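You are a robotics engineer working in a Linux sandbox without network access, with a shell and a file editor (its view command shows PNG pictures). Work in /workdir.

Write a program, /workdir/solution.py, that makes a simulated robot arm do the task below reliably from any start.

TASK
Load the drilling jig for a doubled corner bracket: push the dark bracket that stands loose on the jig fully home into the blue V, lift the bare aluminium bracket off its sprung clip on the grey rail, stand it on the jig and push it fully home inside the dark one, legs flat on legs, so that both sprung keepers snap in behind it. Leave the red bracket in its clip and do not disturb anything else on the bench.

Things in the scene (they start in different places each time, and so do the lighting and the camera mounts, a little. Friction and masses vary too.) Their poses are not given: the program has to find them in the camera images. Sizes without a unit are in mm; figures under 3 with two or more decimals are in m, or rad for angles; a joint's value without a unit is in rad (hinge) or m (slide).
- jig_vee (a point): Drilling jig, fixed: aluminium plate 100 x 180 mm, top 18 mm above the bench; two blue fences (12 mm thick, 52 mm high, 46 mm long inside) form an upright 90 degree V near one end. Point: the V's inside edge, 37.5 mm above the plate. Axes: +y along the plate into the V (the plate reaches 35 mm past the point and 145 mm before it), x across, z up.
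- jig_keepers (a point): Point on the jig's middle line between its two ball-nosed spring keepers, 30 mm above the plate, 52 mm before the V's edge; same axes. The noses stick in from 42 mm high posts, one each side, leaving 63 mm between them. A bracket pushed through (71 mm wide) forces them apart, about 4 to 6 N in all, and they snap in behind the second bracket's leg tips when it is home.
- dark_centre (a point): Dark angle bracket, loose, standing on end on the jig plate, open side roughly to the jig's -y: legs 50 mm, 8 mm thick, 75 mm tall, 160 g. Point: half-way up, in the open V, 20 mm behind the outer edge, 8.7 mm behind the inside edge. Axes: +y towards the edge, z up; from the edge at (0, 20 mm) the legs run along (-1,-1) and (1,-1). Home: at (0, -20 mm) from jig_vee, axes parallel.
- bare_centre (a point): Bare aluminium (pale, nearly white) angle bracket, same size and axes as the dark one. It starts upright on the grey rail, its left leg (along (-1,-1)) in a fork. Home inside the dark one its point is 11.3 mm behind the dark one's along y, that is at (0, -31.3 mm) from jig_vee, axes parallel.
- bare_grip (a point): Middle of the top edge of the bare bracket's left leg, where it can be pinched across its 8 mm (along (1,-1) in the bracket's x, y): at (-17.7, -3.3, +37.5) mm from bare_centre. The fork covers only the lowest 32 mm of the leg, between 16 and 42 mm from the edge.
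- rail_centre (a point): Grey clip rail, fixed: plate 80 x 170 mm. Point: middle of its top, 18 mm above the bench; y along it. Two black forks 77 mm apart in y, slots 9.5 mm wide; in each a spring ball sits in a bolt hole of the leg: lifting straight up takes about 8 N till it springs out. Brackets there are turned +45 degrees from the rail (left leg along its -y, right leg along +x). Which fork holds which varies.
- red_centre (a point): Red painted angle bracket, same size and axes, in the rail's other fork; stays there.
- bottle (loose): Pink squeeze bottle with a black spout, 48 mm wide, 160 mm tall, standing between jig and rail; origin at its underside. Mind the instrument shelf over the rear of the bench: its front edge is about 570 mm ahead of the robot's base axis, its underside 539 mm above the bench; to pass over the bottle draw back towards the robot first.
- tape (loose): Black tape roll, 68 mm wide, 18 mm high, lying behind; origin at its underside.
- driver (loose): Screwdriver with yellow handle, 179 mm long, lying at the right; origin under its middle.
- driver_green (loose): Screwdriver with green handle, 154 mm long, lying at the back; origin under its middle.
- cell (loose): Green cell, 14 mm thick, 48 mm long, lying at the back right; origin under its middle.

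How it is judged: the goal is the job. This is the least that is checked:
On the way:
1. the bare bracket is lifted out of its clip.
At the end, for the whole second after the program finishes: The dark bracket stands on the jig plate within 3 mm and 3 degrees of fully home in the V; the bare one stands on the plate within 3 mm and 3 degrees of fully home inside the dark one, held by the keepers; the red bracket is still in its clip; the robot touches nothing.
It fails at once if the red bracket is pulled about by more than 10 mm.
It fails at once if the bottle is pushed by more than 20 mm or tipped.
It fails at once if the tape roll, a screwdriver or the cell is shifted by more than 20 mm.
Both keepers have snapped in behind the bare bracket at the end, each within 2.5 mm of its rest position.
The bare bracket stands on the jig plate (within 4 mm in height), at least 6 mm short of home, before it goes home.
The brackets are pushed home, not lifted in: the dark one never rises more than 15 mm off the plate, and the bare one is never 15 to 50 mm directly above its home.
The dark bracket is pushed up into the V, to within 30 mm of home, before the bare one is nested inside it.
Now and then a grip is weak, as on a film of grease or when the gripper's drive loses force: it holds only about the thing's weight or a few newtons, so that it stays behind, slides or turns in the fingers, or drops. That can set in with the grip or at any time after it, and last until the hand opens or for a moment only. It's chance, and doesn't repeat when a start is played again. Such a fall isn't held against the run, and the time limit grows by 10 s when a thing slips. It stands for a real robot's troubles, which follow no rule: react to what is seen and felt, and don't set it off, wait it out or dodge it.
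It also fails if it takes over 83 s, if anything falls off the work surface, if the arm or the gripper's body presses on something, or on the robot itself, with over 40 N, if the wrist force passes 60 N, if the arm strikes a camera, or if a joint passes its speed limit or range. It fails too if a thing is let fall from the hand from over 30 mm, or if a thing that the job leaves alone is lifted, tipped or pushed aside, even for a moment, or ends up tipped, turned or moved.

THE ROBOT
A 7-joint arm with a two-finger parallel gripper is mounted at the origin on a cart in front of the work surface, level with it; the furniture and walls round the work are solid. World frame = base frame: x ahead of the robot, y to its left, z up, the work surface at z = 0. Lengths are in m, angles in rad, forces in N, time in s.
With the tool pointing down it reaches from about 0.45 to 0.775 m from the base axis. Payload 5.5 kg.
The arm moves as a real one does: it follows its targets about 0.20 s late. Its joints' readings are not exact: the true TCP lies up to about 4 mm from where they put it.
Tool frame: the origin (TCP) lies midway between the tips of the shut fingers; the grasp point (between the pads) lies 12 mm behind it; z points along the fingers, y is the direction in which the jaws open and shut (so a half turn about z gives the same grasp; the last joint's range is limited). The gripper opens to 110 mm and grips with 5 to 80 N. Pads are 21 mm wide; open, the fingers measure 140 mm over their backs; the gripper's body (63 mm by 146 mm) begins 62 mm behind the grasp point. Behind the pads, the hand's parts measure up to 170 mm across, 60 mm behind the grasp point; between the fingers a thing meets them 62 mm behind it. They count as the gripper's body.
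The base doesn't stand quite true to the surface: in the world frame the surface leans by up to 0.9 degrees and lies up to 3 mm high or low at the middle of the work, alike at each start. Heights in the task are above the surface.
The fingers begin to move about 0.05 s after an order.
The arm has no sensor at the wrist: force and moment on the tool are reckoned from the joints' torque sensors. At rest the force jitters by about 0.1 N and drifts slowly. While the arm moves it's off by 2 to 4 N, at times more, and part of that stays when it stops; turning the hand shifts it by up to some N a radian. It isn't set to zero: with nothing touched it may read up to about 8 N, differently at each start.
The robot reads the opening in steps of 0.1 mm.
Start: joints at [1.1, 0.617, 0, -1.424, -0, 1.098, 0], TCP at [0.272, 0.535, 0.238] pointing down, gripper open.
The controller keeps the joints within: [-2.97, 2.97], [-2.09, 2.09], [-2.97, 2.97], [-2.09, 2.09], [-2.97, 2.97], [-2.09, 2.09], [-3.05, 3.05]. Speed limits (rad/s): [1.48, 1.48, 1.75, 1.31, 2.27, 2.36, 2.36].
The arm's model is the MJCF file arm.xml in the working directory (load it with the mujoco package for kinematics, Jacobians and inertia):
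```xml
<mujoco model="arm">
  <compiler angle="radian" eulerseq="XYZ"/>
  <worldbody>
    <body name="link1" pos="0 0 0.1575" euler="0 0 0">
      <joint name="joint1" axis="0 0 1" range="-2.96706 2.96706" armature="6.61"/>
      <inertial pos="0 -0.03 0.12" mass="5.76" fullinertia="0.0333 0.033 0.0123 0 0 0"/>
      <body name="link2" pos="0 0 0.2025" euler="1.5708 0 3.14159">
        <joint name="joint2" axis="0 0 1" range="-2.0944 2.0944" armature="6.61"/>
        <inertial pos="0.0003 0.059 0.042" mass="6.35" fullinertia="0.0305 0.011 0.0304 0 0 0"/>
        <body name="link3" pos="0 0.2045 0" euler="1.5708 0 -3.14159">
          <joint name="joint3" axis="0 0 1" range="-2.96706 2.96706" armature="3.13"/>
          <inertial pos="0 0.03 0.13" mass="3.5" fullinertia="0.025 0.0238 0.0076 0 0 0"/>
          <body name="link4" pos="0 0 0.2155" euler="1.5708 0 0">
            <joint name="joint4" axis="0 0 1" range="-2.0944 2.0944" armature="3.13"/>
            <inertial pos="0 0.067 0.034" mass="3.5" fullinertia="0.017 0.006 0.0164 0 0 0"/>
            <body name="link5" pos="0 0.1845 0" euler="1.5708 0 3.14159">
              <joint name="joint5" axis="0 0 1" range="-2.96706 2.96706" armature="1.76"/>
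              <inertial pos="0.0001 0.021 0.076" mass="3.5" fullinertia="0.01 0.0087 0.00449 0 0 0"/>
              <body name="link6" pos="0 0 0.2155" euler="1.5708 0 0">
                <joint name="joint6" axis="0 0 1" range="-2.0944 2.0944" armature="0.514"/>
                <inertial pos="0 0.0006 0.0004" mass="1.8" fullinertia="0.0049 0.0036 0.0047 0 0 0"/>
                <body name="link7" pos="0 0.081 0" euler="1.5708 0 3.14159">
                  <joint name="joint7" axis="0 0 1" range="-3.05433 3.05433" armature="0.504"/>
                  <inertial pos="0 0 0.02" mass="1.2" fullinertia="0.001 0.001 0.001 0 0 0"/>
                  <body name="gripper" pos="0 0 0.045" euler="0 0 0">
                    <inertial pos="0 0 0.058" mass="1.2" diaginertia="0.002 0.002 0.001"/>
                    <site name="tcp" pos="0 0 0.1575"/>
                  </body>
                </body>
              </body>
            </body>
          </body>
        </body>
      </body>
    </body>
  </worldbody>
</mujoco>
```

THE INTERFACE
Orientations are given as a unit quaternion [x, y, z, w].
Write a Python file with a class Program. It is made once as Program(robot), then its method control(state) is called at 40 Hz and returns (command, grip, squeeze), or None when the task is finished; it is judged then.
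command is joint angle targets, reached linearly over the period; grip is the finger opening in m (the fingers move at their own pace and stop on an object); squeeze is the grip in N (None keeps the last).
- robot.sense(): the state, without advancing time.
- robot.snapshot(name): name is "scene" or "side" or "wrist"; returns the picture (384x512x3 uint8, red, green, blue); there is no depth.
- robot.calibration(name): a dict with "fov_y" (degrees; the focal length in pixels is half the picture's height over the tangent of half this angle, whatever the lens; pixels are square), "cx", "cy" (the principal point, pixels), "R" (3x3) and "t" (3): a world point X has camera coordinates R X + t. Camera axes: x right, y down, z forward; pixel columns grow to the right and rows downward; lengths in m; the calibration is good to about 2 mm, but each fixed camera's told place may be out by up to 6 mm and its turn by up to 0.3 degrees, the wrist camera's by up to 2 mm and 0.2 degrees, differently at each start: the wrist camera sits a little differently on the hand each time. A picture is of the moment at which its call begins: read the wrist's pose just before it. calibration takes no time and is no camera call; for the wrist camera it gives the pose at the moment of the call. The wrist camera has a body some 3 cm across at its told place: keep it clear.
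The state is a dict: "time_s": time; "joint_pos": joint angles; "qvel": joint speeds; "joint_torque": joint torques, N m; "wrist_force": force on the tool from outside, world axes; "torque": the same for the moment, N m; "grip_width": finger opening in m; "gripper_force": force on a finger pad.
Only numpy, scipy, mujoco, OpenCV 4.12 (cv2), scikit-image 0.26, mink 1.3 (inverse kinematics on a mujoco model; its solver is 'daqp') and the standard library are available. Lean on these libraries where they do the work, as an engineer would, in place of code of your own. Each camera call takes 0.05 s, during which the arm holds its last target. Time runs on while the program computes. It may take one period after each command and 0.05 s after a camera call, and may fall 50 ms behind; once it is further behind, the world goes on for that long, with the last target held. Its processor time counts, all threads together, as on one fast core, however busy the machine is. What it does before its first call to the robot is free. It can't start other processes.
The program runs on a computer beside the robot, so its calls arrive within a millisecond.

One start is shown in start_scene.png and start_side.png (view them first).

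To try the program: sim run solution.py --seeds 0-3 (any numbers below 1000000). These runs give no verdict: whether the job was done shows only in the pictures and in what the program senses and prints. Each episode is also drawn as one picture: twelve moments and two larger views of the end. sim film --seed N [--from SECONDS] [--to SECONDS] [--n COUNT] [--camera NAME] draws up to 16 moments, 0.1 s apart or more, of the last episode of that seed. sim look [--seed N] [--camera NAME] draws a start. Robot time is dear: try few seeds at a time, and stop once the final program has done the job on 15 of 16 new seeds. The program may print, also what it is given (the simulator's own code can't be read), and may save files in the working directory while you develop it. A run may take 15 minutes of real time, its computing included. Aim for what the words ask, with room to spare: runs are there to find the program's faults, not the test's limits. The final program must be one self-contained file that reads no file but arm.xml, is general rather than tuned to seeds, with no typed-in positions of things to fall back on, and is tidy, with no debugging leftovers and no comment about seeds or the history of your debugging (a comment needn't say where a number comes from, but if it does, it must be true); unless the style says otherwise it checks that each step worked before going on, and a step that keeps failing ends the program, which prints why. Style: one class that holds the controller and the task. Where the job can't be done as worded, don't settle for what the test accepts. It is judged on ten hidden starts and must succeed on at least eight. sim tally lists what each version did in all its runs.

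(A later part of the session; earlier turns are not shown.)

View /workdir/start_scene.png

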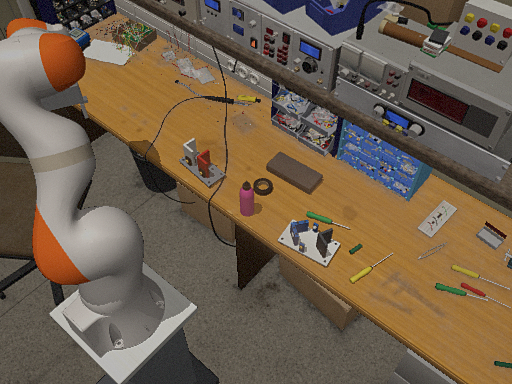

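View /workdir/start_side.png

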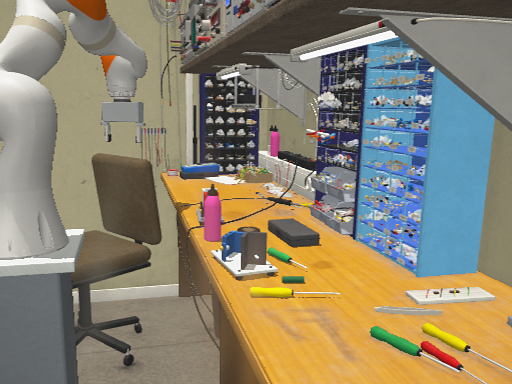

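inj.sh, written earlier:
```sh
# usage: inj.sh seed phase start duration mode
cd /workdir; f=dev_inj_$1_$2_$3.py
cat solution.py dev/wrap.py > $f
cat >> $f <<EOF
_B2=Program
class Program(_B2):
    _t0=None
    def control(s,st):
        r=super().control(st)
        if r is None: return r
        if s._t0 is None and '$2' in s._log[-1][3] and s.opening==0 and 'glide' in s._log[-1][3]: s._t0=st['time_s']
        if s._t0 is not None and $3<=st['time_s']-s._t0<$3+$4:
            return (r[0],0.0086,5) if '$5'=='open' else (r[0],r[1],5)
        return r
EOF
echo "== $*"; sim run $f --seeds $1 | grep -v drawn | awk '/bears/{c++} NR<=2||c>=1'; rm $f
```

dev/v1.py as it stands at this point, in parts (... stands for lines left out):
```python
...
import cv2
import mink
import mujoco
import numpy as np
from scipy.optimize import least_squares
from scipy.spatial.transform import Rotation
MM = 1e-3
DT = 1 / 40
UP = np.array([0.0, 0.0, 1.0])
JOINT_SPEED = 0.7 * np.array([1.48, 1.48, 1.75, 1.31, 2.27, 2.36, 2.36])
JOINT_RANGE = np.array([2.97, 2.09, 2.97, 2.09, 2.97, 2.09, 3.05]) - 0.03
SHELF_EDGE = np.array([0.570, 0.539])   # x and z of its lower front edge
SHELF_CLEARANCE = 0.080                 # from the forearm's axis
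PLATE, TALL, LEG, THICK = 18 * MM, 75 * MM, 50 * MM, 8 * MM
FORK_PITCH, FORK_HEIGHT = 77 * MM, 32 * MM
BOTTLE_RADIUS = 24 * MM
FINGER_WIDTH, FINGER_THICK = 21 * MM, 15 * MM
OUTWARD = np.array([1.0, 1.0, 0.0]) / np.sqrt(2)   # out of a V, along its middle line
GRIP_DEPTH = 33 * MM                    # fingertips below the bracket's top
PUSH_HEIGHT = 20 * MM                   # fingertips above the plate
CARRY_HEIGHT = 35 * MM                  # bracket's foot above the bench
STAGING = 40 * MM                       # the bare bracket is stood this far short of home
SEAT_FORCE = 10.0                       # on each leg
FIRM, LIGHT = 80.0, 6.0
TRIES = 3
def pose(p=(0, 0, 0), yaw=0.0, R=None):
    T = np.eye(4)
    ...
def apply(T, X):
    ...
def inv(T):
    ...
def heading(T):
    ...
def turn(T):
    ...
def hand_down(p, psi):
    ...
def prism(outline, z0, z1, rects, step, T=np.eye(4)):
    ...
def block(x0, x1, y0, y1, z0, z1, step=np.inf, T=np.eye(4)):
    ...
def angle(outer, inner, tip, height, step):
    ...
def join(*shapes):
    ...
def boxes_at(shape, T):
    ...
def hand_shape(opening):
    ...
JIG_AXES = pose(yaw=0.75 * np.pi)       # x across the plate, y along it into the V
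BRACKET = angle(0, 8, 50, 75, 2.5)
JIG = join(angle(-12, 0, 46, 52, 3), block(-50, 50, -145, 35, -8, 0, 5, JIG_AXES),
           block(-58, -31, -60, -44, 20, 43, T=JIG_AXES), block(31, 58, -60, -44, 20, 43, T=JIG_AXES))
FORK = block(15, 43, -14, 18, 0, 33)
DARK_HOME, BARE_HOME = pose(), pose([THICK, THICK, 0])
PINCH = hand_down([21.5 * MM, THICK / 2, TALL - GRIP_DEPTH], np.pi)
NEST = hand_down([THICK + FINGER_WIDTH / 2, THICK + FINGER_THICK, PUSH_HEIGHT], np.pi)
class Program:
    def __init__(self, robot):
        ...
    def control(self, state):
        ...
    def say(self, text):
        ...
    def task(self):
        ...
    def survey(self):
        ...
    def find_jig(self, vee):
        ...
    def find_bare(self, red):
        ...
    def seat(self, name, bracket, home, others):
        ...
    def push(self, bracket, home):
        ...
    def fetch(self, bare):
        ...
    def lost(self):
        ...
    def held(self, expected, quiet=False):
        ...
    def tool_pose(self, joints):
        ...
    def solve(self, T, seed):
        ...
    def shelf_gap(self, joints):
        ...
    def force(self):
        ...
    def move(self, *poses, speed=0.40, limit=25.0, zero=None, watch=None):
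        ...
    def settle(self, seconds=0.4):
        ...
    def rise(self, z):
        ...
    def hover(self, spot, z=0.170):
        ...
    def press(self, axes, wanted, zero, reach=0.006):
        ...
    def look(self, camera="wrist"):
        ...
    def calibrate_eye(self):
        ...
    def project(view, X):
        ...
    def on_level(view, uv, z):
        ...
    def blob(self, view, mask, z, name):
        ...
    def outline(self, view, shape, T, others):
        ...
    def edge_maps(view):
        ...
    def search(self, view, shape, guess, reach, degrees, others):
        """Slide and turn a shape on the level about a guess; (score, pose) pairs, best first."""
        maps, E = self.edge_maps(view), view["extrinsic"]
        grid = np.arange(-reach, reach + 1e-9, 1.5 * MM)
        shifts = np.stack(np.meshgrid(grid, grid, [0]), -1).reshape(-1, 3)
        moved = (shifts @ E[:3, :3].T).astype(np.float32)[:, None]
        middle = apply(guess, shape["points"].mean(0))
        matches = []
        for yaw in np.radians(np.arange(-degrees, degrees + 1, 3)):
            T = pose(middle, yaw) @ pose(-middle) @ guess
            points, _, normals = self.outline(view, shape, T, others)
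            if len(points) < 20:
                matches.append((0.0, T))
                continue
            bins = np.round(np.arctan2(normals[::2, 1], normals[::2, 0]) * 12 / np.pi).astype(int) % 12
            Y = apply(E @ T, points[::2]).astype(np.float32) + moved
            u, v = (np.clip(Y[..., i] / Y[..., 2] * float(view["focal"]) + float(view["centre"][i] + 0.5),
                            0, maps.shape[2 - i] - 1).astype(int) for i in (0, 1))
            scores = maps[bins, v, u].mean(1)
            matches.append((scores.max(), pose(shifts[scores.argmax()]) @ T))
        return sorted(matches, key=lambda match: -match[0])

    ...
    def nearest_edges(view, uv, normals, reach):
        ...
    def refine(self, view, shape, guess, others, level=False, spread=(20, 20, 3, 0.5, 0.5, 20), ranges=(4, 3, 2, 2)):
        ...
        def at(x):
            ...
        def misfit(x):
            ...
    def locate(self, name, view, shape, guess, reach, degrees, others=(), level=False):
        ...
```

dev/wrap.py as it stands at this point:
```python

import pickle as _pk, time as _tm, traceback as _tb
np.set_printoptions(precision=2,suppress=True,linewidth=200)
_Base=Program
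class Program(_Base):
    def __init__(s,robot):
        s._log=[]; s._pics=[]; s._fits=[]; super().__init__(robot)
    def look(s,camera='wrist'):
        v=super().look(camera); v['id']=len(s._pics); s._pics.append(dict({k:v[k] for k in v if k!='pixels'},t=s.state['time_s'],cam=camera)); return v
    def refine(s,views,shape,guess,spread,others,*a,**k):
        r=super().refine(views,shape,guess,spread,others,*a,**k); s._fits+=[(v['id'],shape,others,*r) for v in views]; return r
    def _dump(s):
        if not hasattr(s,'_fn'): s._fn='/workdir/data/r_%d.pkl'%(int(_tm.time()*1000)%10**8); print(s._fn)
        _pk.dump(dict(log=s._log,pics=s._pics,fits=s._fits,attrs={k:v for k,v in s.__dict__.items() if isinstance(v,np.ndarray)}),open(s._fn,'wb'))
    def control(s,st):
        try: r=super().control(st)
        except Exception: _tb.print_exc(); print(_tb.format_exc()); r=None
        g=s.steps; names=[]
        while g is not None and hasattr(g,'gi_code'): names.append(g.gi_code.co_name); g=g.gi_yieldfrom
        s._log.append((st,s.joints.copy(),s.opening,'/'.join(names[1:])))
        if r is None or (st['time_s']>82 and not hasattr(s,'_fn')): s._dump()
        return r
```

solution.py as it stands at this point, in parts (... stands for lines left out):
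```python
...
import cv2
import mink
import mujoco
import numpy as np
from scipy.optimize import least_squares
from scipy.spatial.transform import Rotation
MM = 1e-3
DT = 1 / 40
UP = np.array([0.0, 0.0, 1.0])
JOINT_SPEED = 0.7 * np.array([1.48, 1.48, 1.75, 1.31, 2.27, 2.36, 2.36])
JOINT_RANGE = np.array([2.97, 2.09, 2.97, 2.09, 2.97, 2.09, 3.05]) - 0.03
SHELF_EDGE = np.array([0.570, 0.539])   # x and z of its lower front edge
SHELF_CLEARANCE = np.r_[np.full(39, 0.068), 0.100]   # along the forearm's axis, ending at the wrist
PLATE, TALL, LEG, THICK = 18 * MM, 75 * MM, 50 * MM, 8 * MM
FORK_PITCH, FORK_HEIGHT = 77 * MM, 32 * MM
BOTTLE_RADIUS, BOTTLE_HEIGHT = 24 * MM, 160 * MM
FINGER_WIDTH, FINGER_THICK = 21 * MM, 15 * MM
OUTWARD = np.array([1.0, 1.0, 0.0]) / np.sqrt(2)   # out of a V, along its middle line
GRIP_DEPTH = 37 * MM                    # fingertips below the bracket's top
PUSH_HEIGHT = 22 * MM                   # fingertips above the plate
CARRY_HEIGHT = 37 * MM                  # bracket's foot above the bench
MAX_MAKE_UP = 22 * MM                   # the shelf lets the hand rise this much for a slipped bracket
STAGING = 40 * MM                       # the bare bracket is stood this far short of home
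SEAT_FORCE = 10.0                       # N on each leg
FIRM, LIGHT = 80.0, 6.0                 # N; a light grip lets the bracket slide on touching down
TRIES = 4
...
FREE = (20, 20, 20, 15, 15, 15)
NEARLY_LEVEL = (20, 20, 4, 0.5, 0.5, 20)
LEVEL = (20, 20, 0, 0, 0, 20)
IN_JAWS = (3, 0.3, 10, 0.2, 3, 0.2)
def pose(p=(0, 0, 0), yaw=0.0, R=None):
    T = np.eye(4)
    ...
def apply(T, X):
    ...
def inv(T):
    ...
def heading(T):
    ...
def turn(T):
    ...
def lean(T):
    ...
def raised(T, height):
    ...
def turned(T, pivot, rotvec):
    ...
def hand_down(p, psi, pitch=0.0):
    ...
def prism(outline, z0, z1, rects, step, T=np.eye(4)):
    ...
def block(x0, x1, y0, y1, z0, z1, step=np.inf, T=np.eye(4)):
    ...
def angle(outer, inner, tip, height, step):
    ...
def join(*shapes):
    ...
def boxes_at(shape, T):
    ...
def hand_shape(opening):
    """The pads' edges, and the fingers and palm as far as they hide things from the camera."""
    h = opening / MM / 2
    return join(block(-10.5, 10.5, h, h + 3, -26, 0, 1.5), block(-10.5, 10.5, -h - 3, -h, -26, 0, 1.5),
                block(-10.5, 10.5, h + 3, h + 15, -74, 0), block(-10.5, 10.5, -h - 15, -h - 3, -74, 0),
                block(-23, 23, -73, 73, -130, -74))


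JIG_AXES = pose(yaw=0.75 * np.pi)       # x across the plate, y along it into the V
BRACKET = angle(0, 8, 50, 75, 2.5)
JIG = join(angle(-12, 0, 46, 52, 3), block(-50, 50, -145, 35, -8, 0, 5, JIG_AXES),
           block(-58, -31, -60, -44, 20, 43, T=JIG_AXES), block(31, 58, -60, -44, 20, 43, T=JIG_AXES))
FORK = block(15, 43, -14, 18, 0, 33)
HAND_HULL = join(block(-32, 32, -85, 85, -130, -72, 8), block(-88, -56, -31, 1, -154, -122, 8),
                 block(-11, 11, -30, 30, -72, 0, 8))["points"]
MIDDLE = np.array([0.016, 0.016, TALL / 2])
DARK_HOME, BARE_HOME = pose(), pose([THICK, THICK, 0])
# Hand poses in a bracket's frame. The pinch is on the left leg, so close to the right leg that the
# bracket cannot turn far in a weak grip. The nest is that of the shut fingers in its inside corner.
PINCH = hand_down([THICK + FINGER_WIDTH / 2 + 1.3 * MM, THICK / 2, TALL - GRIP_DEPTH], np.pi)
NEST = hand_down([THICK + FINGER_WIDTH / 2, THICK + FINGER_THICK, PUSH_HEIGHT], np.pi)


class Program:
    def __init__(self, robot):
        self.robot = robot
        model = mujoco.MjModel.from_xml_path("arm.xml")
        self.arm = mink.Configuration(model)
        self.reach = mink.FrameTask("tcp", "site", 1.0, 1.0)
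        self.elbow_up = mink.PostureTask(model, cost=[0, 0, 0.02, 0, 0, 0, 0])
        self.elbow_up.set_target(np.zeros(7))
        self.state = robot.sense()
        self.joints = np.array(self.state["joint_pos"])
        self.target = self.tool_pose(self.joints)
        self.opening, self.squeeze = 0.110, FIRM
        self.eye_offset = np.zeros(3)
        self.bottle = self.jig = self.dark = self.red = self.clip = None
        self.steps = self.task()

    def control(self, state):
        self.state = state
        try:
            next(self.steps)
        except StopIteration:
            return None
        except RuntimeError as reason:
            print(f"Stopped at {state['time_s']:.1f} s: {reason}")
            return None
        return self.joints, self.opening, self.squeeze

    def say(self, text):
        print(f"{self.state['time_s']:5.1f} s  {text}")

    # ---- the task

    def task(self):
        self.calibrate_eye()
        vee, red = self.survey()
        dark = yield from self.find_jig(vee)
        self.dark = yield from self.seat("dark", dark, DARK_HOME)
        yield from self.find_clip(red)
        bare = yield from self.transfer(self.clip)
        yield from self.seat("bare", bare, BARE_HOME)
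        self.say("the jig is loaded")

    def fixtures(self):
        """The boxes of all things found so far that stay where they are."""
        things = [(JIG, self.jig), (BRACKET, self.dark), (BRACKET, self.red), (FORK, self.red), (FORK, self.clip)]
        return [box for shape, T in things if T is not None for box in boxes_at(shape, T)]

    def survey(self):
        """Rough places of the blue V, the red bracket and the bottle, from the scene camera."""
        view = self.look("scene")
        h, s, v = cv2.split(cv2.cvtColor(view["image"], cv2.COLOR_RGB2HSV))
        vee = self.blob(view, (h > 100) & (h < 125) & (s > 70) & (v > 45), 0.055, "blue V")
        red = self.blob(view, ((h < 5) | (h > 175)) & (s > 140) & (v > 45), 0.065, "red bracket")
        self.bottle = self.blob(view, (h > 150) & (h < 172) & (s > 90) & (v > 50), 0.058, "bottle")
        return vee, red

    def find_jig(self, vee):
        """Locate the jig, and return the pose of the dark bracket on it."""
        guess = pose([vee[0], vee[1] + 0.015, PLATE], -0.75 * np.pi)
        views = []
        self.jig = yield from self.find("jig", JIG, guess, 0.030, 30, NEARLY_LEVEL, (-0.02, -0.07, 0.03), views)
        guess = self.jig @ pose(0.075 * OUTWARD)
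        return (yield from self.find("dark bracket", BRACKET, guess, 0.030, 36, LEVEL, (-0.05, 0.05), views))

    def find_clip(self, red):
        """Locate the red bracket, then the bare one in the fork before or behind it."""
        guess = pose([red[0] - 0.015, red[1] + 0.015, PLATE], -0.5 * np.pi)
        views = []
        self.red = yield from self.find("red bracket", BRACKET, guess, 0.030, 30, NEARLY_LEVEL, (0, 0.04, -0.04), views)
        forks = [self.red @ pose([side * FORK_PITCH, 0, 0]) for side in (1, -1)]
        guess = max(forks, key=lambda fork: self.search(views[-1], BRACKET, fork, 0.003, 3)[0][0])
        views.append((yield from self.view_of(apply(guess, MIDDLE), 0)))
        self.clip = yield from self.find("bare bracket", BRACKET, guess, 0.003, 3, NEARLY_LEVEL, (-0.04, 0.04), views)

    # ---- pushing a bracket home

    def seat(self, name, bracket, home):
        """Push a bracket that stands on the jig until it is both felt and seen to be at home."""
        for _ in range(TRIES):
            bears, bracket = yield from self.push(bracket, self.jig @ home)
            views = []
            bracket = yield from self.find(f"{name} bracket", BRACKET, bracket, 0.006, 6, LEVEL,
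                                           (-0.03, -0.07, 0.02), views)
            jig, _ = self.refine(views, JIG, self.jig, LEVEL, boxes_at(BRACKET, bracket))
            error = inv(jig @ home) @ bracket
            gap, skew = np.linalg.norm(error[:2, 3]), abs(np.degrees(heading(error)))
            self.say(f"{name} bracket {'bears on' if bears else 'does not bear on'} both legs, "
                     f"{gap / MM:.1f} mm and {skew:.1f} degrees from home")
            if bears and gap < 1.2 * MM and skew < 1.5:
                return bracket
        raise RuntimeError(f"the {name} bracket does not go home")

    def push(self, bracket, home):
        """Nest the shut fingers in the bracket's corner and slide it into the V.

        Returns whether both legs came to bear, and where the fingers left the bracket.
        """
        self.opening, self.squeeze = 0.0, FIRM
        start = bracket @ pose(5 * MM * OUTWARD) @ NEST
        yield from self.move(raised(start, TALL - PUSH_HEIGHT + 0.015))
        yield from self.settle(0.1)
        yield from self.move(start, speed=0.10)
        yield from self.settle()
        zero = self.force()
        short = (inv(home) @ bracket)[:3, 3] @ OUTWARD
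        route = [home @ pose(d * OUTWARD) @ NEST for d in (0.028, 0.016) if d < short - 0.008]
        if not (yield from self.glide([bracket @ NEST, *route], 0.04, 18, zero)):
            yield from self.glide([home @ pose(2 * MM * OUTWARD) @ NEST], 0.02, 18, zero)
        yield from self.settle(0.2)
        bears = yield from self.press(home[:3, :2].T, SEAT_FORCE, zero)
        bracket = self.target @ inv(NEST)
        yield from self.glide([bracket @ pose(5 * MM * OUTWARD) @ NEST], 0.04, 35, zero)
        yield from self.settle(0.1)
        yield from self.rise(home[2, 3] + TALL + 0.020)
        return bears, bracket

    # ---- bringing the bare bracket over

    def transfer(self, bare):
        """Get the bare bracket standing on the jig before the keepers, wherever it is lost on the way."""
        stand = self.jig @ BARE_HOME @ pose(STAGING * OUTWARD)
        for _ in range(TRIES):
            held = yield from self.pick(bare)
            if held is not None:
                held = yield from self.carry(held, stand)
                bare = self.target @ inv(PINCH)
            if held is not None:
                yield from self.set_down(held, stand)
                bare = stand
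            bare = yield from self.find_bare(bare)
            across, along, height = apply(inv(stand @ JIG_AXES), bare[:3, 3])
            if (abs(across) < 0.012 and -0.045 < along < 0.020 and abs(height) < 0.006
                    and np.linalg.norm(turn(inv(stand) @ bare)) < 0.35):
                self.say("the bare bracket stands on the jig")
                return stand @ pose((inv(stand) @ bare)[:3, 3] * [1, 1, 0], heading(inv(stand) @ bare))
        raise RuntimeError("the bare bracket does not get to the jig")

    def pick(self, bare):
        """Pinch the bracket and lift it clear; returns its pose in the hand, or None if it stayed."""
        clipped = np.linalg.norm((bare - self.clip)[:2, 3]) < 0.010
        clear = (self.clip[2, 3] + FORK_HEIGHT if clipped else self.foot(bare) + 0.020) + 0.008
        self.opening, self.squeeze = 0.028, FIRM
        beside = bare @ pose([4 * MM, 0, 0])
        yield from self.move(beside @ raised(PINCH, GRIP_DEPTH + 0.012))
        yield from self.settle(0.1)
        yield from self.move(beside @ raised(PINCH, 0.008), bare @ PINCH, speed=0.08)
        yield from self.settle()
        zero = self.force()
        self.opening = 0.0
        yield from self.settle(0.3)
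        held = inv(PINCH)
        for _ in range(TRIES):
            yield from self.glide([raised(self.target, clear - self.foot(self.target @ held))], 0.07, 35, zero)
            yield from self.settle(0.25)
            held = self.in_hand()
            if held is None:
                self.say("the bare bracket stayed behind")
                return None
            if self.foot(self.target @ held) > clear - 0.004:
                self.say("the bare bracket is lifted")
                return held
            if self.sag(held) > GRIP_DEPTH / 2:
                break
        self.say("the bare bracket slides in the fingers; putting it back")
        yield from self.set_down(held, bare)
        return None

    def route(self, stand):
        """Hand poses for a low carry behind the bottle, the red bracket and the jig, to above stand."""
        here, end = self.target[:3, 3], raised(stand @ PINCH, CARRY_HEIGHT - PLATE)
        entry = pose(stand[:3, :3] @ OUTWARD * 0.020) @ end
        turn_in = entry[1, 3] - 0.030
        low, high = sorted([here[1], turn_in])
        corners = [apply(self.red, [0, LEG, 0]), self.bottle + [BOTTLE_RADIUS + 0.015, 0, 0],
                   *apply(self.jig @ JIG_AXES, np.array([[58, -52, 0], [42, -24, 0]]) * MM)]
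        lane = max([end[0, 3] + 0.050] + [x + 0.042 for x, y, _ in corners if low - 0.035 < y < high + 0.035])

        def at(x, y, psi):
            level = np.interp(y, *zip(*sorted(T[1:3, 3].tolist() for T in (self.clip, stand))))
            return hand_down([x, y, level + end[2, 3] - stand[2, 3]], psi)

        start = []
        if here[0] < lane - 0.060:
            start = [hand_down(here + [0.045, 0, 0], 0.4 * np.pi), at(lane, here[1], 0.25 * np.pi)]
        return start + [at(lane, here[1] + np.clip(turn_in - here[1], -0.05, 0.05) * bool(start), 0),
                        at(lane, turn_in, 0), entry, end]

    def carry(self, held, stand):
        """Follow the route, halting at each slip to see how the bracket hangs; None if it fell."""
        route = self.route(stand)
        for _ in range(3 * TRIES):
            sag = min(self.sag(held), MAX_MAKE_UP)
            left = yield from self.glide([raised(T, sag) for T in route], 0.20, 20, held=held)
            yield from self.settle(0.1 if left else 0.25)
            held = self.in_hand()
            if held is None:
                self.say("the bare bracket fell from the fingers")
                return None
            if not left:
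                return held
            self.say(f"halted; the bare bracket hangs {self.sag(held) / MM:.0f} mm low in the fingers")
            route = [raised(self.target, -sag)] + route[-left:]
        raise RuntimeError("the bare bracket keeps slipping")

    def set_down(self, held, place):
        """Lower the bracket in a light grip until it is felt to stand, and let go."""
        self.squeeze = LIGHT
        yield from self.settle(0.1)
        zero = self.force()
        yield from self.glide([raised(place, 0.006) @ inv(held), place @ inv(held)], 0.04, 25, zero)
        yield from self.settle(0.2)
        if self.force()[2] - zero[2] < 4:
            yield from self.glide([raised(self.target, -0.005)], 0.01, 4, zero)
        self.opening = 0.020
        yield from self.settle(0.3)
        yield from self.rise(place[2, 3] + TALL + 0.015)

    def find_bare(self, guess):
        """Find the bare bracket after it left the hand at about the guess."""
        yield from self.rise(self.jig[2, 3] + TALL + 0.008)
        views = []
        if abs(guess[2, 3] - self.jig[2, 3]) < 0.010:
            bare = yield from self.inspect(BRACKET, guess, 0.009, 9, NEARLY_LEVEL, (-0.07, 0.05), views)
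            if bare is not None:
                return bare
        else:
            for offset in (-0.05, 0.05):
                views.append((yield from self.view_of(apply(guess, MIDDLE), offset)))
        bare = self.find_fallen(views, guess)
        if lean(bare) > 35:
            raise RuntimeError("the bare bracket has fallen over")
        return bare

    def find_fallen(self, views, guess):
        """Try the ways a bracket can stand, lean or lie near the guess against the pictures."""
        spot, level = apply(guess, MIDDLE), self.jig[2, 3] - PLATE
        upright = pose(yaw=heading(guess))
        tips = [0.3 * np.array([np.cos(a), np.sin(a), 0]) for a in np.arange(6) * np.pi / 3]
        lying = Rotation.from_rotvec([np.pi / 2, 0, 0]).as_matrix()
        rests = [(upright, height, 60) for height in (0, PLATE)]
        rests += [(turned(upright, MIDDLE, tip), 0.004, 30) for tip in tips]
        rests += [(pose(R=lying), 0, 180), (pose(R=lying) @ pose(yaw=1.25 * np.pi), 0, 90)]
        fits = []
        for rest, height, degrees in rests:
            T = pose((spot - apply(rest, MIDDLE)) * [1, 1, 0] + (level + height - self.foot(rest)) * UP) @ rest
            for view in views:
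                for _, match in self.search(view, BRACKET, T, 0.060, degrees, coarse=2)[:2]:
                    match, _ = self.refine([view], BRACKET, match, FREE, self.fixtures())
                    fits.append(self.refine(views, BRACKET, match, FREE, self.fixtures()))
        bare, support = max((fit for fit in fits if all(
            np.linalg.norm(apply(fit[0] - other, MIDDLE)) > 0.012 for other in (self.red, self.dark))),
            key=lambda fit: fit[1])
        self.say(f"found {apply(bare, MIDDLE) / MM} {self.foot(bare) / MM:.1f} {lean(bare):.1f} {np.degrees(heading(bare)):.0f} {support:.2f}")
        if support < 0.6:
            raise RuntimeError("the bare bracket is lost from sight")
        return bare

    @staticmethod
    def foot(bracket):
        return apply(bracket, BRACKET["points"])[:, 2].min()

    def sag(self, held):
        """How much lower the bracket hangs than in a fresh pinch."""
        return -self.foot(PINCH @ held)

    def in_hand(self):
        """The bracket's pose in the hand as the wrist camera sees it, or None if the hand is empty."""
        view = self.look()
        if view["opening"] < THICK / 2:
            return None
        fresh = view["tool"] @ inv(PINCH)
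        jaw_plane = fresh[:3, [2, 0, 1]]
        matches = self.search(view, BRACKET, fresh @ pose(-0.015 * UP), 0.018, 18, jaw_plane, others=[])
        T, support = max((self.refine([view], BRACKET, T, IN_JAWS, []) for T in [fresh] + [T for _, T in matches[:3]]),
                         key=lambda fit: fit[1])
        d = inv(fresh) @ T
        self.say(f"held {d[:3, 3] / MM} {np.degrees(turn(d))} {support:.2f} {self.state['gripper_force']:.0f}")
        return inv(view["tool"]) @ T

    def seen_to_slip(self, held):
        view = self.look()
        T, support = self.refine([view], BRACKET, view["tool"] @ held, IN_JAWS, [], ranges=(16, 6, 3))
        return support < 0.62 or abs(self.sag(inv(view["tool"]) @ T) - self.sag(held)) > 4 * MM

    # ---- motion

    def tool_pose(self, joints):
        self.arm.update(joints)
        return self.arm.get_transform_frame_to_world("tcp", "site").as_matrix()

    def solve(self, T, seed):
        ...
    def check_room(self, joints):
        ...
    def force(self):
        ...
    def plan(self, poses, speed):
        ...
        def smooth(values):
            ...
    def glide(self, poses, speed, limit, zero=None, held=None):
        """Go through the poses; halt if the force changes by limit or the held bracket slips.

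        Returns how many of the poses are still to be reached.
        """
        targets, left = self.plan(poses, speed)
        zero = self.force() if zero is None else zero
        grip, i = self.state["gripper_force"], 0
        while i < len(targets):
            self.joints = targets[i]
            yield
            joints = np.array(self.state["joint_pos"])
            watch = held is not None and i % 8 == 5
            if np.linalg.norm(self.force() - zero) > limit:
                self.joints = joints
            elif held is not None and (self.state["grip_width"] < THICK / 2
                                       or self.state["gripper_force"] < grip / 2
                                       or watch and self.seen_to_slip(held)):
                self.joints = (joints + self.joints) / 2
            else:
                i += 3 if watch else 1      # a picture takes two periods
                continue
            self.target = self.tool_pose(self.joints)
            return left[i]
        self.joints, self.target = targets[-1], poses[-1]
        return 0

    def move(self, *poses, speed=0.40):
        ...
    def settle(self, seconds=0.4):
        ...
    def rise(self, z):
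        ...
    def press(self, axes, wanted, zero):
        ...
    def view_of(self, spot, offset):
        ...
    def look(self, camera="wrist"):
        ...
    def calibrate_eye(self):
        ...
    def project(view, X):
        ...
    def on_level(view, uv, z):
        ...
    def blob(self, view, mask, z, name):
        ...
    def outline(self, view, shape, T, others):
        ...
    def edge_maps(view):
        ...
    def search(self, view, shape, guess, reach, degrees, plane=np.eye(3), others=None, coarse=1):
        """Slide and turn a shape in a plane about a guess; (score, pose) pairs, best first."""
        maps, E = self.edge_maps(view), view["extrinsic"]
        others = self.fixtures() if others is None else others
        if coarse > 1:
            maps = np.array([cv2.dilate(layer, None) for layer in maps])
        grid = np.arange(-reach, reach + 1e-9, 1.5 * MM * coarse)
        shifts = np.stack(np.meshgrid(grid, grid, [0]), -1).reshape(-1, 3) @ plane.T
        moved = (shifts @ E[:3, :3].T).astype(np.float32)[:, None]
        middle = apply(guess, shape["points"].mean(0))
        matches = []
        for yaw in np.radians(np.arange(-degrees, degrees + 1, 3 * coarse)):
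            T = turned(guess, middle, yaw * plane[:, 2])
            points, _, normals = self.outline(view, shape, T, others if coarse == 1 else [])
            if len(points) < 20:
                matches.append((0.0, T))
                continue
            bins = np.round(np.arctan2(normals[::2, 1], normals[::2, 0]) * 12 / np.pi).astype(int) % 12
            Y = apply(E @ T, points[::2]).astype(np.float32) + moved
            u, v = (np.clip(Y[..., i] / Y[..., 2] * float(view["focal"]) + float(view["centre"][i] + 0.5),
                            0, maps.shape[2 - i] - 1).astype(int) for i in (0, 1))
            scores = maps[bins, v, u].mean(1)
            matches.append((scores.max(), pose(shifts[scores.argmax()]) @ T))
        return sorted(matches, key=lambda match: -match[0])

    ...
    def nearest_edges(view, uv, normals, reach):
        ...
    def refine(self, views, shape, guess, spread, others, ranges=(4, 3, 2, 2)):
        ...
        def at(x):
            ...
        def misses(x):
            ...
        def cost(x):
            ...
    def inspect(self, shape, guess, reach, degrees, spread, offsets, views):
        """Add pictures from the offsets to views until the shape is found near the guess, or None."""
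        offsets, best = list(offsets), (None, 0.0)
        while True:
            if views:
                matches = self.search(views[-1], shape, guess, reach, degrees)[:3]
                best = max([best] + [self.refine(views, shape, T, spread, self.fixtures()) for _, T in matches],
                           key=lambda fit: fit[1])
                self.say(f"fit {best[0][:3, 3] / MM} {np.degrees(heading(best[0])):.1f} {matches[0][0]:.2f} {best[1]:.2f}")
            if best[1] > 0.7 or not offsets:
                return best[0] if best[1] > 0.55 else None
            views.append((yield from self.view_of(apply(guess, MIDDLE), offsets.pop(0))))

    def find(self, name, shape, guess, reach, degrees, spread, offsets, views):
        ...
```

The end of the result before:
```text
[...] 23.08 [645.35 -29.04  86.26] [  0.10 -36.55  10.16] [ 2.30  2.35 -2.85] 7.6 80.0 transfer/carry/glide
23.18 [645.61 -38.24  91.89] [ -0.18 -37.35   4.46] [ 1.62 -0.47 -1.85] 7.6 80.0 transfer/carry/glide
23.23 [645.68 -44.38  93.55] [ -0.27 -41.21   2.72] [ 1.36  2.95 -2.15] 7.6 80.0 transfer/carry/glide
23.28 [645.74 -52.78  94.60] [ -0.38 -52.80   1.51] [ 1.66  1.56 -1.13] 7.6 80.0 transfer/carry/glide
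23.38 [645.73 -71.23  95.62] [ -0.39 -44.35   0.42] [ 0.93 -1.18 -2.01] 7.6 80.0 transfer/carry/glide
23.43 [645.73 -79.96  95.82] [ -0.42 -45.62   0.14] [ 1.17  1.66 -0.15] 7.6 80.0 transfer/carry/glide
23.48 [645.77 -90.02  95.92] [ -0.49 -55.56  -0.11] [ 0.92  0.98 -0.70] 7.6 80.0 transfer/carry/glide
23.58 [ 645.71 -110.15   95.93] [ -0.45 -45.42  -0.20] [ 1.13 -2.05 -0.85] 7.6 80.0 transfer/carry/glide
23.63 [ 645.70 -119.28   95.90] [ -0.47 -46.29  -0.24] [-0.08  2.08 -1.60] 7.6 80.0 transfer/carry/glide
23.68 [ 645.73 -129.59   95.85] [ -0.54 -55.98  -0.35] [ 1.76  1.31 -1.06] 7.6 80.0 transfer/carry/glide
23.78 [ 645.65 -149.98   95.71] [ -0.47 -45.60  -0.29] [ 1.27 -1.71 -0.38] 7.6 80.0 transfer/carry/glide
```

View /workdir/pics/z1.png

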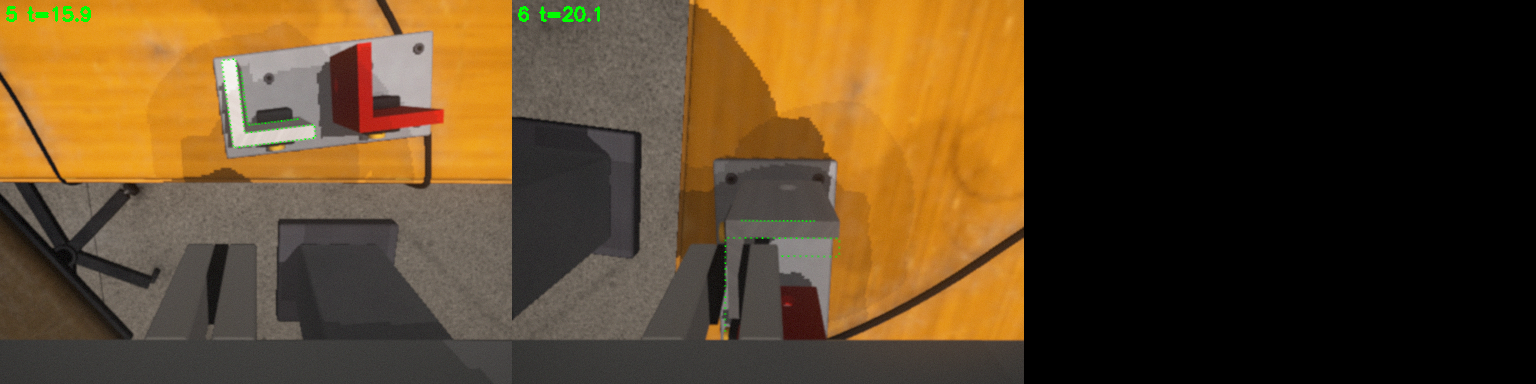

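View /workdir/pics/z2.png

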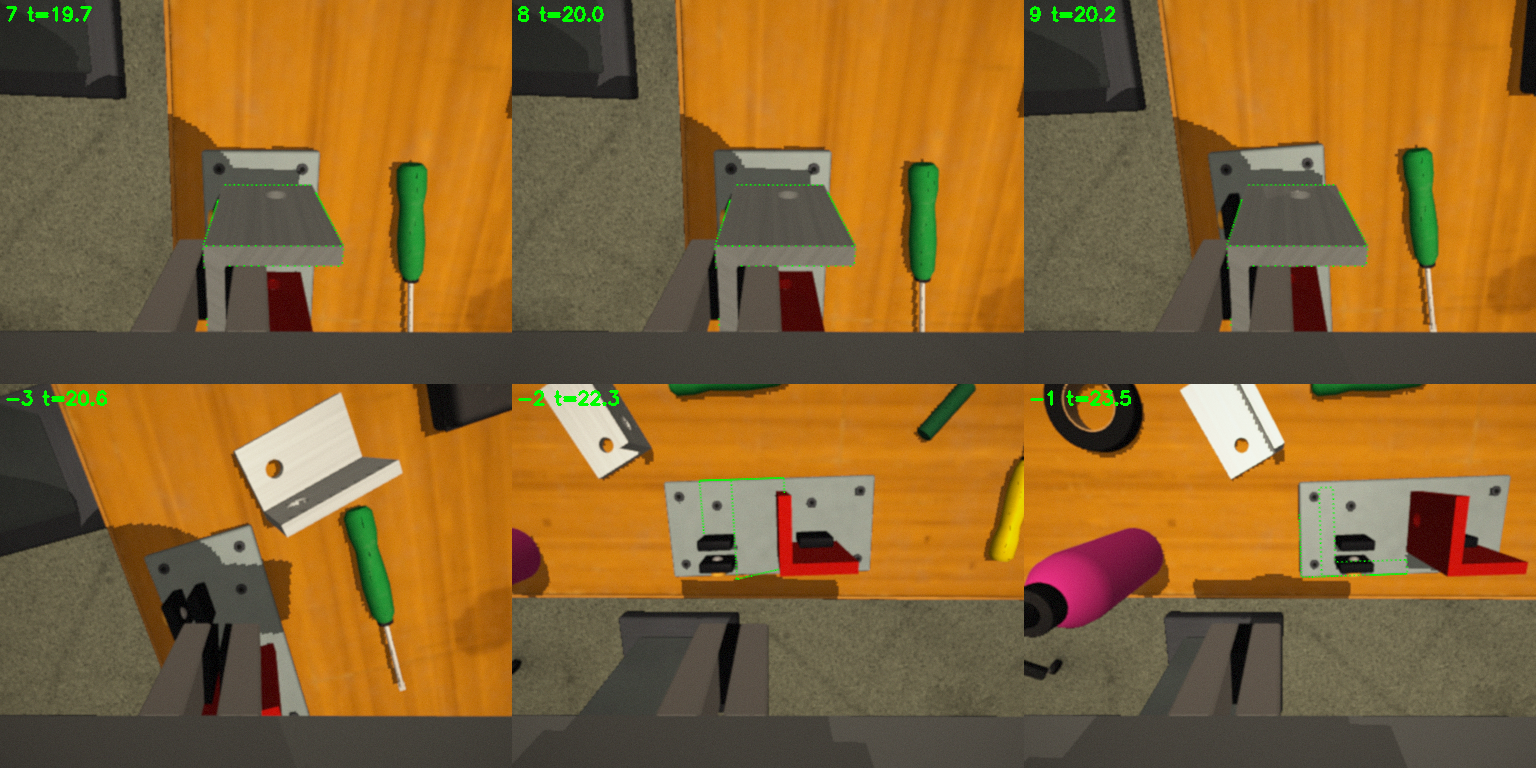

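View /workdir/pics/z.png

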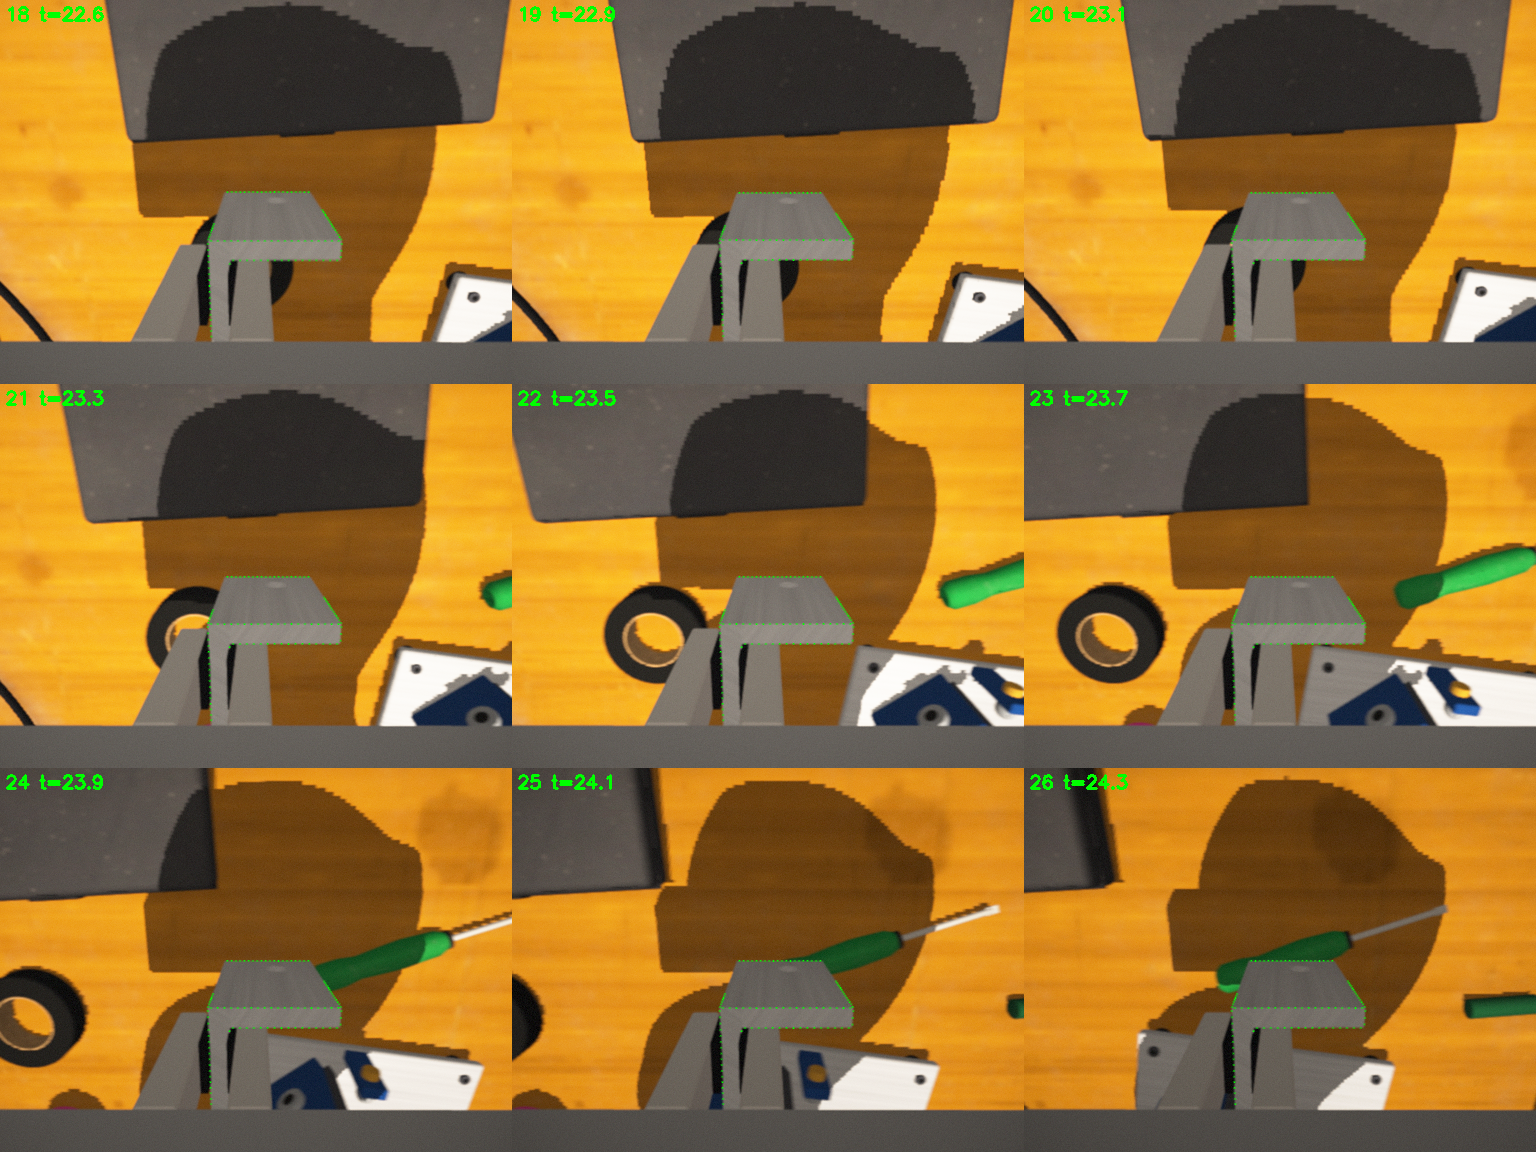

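```bash
cd /workdir; python - <<'E'
s=open('solution.py').read()
def rep(a,b):
    global s
    assert s.count(a)==1,a; s=s.replace(a,b)
a=s.index('    def transfer('); b=s.index('    # ---- motion')
s=s[:a]+'''    def transfer(self, bare):
        """Get the bare bracket standing on the jig before the keepers, picking it up again if it is lost."""
        stand = self.jig @ BARE_HOME @ pose(STAGING * OUTWARD)
        for _ in range(TRIES):
            seen = None
            held = yield from self.pick(bare)
            if held is not None:
                held = yield from self.carry(held, stand)
                bare = self.target @ inv(PINCH)
            if held is not None:
                yield from self.set_down(held, stand)
            yield from self.let_go()
            if held is not None:
                seen = yield from self.inspect(BRACKET, stand, 0.009, 9, LEVEL, (-0.07, 0.05), [])
            bare = (yield from self.find_lost(bare)) if seen is None else seen
            error = inv(stand) @ bare
            across, along, height = apply(inv(JIG_AXES), error[:3, 3])
            if (abs(across) < 0.012 and -0.045 < along < 0.020 and abs(height) < 0.006
                    and abs(heading(error)) < 0.35 and lean(error) < 3):
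                self.say("the bare bracket stands on the jig")
                return stand @ pose(error[:3, 3] * [1, 1, 0], heading(error))
        raise RuntimeError("the bare bracket does not get to the jig")

    def pick(self, bare):
        """Pinch the bracket and lift it clear; returns its pose in the hand, or None if it stayed."""
        clipped = np.linalg.norm((bare - self.clip)[:2, 3]) < 0.010
        clear = (self.clip[2, 3] + FORK_HEIGHT if clipped else self.foot(bare) + 0.020) + 0.008
        self.opening, self.squeeze = 0.028, FIRM
        beside = bare @ pose([4 * MM, 0, 0])
        yield from self.move(beside @ raised(PINCH, GRIP_DEPTH + 0.012))
        yield from self.settle(0.2)
        yield from self.move(beside @ raised(PINCH, 0.008), bare @ PINCH, speed=0.08)
        yield from self.settle()
        zero = self.force()
        self.opening = 0.0
        yield from self.settle(0.3)
        held = inv(PINCH)
        for _ in range(TRIES):
            yield from self.glide([raised(self.target, clear - self.foot(self.target @ held))], 0.07, 35, zero)
            yield from self.settle(0.25)
            held = yield from self.in_hand()
            if held is None:
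                self.say("the bare bracket stayed behind")
                return None
            if self.foot(self.target @ held) > clear - 0.004:
                self.say("the bare bracket is lifted")
                return held
            if self.sag(held) > GRIP_DEPTH / 2:
                break
        self.say("the bare bracket slides in the fingers; putting it back")
        yield from self.set_down(held, bare)
        return None

    def route(self, here, stand):
        """Hand poses for a low carry to above stand, in a lane behind the bottle and the fixtures.

        In the lane the hand heads away from the robot, so that its narrow side passes the bottle.
        """
        end = raised(stand @ PINCH, CARRY_HEIGHT - PLATE)
        entry = pose(stand[:3, :3] @ OUTWARD * 0.020) @ end
        turn_in = entry[1, 3] - 0.030
        low, high = sorted([here[1], turn_in])
        corners = [apply(self.red, [0, LEG, 0]), self.bottle + [BOTTLE_RADIUS + 0.015, 0, 0],
                   *apply(self.jig @ JIG_AXES, np.array([[58, -52, 0], [42, -24, 0]]) * MM)]
        lane = max([end[0, 3] + 0.050] + [x + 0.042 for x, y, _ in corners if low - 0.035 < y < high + 0.035])
        ys, levels = zip(*sorted((T[1, 3], T[2, 3]) for T in (self.clip, stand)))

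        def in_lane(y, psi=0.0):
            return hand_down([lane, y, np.interp(y, ys, levels) + end[2, 3] - stand[2, 3]], psi)

        start = [in_lane(here[1])]
        if here[0] < lane - 0.060:
            start = [hand_down(here + [0.045, 0, 0], 0.4 * np.pi), in_lane(here[1], 0.25 * np.pi),
                     in_lane(here[1] + np.clip(turn_in - here[1], -0.05, 0.05))]
        return start + [in_lane(turn_in), entry, end]

    def carry(self, held, stand):
        """Follow the route, halting at each slip to see how the bracket hangs; None if it fell."""
        make_up = min(self.sag(held), MAX_MAKE_UP)
        route = self.route(raised(self.target, -make_up)[:3, 3], stand)
        for _ in range(3 * TRIES):
            left = yield from self.glide([raised(T, make_up) for T in route], 0.20, 20, held=held)
            yield from self.settle(0.1 if left else 0.25)
            held = yield from self.in_hand()
            if held is None:
                self.say("the bare bracket fell from the fingers")
                return None
            if not left:
                return held
            self.say(f"halted; the bare bracket hangs {self.sag(held) / MM:.0f} mm low in the fingers")
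            route = [raised(self.target, -make_up)] + route[-left:]
            make_up = min(self.sag(held), MAX_MAKE_UP)
        raise RuntimeError("the bare bracket keeps slipping")

    def set_down(self, held, place):
        """Lower the bracket in a light grip until it is felt to stand."""
        self.squeeze = LIGHT
        yield from self.settle(0.2)
        zero = self.force()
        for height, speed in ((0.0, 0.04), (-0.005, 0.02)):
            if not self.pinching() or self.force()[2] - zero[2] > 4:
                break
            yield from self.glide([raised(place, max(height, 0.006) * (height == 0) + height) @ inv(held),
                                   raised(place, height) @ inv(held)], speed, 25, zero)
            yield from self.settle(0.2)

    def let_go(self):
        self.opening = 0.020
        yield from self.settle(0.3)
        yield from self.rise(self.jig[2, 3] + TALL + 0.010)

    def find_lost(self, guess):
        """Find the bare bracket standing or leaning near the guess, from two sides."""
        spot, bench = apply(guess, MIDDLE), self.jig[2, 3] - PLATE
        views = []
        for offset in (-0.05, 0.05):
            views.append((yield from self.view_of(spot, offset)))
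        upright = pose(yaw=heading(guess))
        rests = [(upright, height, 60) for height in (0, PLATE, PLATE + FORK_HEIGHT / 2)]
        rests += [(turned(upright, MIDDLE, 0.3 * np.array([np.cos(a), np.sin(a), 0])), 0.004, 30)
                  for a in np.arange(6) * np.pi / 3]
        others, fits = self.fixtures(), []
        for rest, height, degrees in rests:
            T = pose((spot - apply(rest, MIDDLE)) * [1, 1, 0] + (bench + height - self.foot(rest)) * UP) @ rest
            for view in views:
                for _, match in self.search(view, BRACKET, T, 0.060, degrees, others=[], coarse=2)[:2]:
                    match, _ = self.refine([view], BRACKET, match, FREE, others)
                    fits.append(self.refine(views, BRACKET, match, FREE, others))
        for bare, support in sorted(fits, key=lambda fit: -fit[1]):
            if support > 0.68 and lean(bare) < 30 and all(
                    np.linalg.norm(apply(bare, MIDDLE) - apply(T, MIDDLE)) > 0.012 for T in (self.red, self.dark)):
                self.say(f"found the bare bracket {(self.foot(bare) - bench) / MM:.0f} mm above the bench, "
                         f"leaning {lean(bare):.0f} degrees")
                return bare
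        raise RuntimeError("the bare bracket is not standing where it was lost; it has probably fallen over")

    @staticmethod
    def foot(bracket):
        return apply(bracket, BRACKET["points"])[:, 2].min()

    def sag(self, held):
        """How much lower the bracket hangs than in a fresh pinch."""
        return -self.foot(PINCH @ held)

    def pinching(self):
        return abs(self.state["grip_width"] - THICK) < THICK / 2 and self.state["gripper_force"] > 0.3

    def in_hand(self):
        """The bracket's pose in the hand as the wrist camera sees it, or None if the hand is empty."""
        for _ in range(round(0.3 / DT)):
            if self.pinching():
                break
            yield
        view = self.look()
        fresh = view["tool"] @ inv(PINCH)
        matches = self.search(view, BRACKET, fresh @ pose(-0.018 * UP), 0.021, 18, fresh[:3, [2, 0, 1]], [])
        T, _ = max((self.refine([view], BRACKET, T, IN_JAWS, []) for T in [fresh] + [T for _, T in matches[:3]]),
                   key=lambda fit: fit[1])
        yield
        return inv(view["tool"]) @ T if self.pinching() else None

    def seen_to_slip(self, held):
        view = self.look()
        T, support = self.refine([view], BRACKET, view["tool"] @ held, IN_JAWS, [], ranges=(16, 6, 3))
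        return support < 0.62 or abs(self.sag(inv(view["tool"]) @ T) - self.sag(held)) > 4 * MM

'''+s[b:]
rep('''        for height, speed in ((0.0, 0.04), (-0.005, 0.02)):
            if not self.pinching() or self.force()[2] - zero[2] > 4:
                break
            yield from self.glide([raised(place, max(height, 0.006) * (height == 0) + height) @ inv(held),
                                   raised(place, height) @ inv(held)], speed, 25, zero)
''','''        for heights in ((0.006, 0.0), (-0.005,)):
            if not self.pinching() or self.force()[2] - zero[2] > 4:
                break
            yield from self.glide([raised(place, height) @ inv(held) for height in heights], 0.04, 25, zero)
''')
rep('''        """Go through the poses; halt if the force changes by limit or the held bracket slips.

        Returns how many of the poses are still to be reached.
''','''        """Go through the poses, and return how many of them were not reached.

        Halts if the force changes by limit or a pinched bracket is lost. Given the bracket's pose
        in the hand, it also halts when the grip weakens or the bracket is seen to slip.
''')
rep('''grip, i = self.state["gripper_force"], 0''','''pinched, grip, i = self.pinching(), self.state["gripper_force"], 0''')
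rep('''            if np.linalg.norm(self.force() - zero) > limit:
                self.joints = joints
            elif held is not None and (self.state["grip_width"] < THICK / 2
                                       or self.state["gripper_force"] < grip / 2
                                       or watch and self.seen_to_slip(held)):
                self.joints = (joints + self.joints) / 2
''','''            if np.linalg.norm(self.force() - zero) > limit:
                self.joints = joints
            elif (pinched and self.state["grip_width"] < THICK / 2
                  or held is not None and self.state["gripper_force"] < grip / 2
                  or watch and self.seen_to_slip(held)):
                self.joints = (joints + self.joints) / 2    # stops without a jolt
''')
rep("self.outline(view, shape, T, others if coarse == 1 else [])","self.outline(view, shape, T, others)")
rep('''                self.say(f"fit {best[0][:3, 3] / MM} {np.degrees(heading(best[0])):.1f} {matches[0][0]:.2f} {best[1]:.2f}")
''','')
rep('''        yield from self.move(raised(start, TALL - PUSH_HEIGHT + 0.015))
        yield from self.settle(0.1)''','''        yield from self.move(raised(start, TALL - PUSH_HEIGHT + 0.015))
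        yield from self.settle(0.2)''')
open('solution.py','w').write(s)
w=open('dev/wrap.py').read()
w=w.replace("    def _dump(s):","""    def inspect(s,shape,guess,reach,degrees,spread,offsets,views):
        T=yield from super().inspect(shape,guess,reach,degrees,spread,offsets,views)
        s._sup.append('%.2f%s'%(max(f[4] for f in s._fits[-3*len(views):]),'+'*(len(views)-1))); return T
    def _dump(s):
        print('supports',*s._sup)""").replace("s._log=[];","s._sup=[]; s._log=[];")
open('dev/wrap.py','w').write(w)
E
sh dev/inj.sh 16 pick 0 1.3 open > o1 & sh dev/inj.sh 20 pick 0 1.6 weak > o2 & sh dev/inj.sh 21 carry 1.0 0.4 open > o3 & sh dev/inj.sh 22 carry 2.9 0.4 open > o4 & wait; cat o1 o2 o3 o4
```

```text
== 16 pick 0 1.3 open
seed 16: ran (52.24 s, 6.04 s of it while the program computed)
  peaks (forces smoothed over 0.04 s; joint_speed as a share of its limit): {'wrist_N': 14.07, 'joint_speed': 0.71}
     12.6 s  dark bracket bears on both legs, 0.3 mm and 0.0 degrees from home
     20.8 s  the bare bracket stayed behind
     24.6 s  found the bare bracket 23 mm above the bench, leaning 0 degrees
     31.8 s  the bare bracket stayed behind
     35.6 s  found the bare bracket 23 mm above the bench, leaning 0 degrees
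     42.5 s  the bare bracket is lifted
     44.9 s  halted; the bare bracket hangs 0 mm low in the fingers
     46.1 s  halted; the bare bracket hangs 0 mm low in the fingers
     46.5 s  halted; the bare bracket hangs 0 mm low in the fingers
     47.5 s  halted; the bare bracket hangs 0 mm low in the fingers
     48.0 s  halted; the bare bracket hangs 0 mm low in the fingers
     48.4 s  halted; the bare bracket hangs 0 mm low in the fingers
     48.8 s  halted; the bare bracket hangs 0 mm low in the fingers
     49.3 s  halted; the bare bracket hangs 0 mm low in the fingers
     49.7 s  halted; the bare bracket hangs 0 mm low in the fingers
     50.1 s  halted; the bare bracket hangs 0 mm low in the fingers
     50.5 s  halted; the bare bracket hangs 0 mm low in the fingers
     50.9 s  halted; the bare bracket hangs 0 mm low in the fingers
    Stopped at 50.9 s: the bare bracket keeps slipping
    supports 0.89 0.94 0.96 0.84 0.91+
    /workdir/data/r_26042360.pkl
1 run
== 20 pick 0 1.6 weak
seed 20: ran (39.17 s, 0.54 s of it while the program computed)
  peaks (forces smoothed over 0.04 s; joint_speed as a share of its limit): {'wrist_N': 12.79, 'joint_speed': 0.7}
     12.4 s  dark bracket bears on both legs, 0.2 mm and 0.0 degrees from home
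     20.9 s  the bare bracket is lifted
     29.6 s  the bare bracket stands on the jig
     37.7 s  bare bracket bears on both legs, 0.3 mm and 0.1 degrees from home
     37.7 s  the jig is loaded
    supports 0.91 0.98 0.99 0.92 0.76+ 0.93 0.94
    /workdir/data/r_26028282.pkl
1 run
== 21 carry 1.0 0.4 open
seed 21: ran (21.35 s, 0.47 s of it while the program computed)
  peaks (forces smoothed over 0.04 s; joint_speed as a share of its limit): {'wrist_N': 13.68, 'joint_speed': 0.7}
     12.6 s  dark bracket bears on both legs, 0.3 mm and 0.1 degrees from home
     20.1 s  the bare bracket is lifted
    Stopped at 20.1 s: the next move would bring the hand too close to the bottle
    supports 0.84 1.00 0.94 0.95 0.92+
    /workdir/data/r_26014171.pkl
1 run
== 22 carry 2.9 0.4 open
seed 22: ran (8.72 s, 0.28 s of it while the program computed)
  peaks (forces smoothed over 0.04 s; joint_speed as a share of its limit): {'wrist_N': 2.85, 'joint_speed': 0.66}
```

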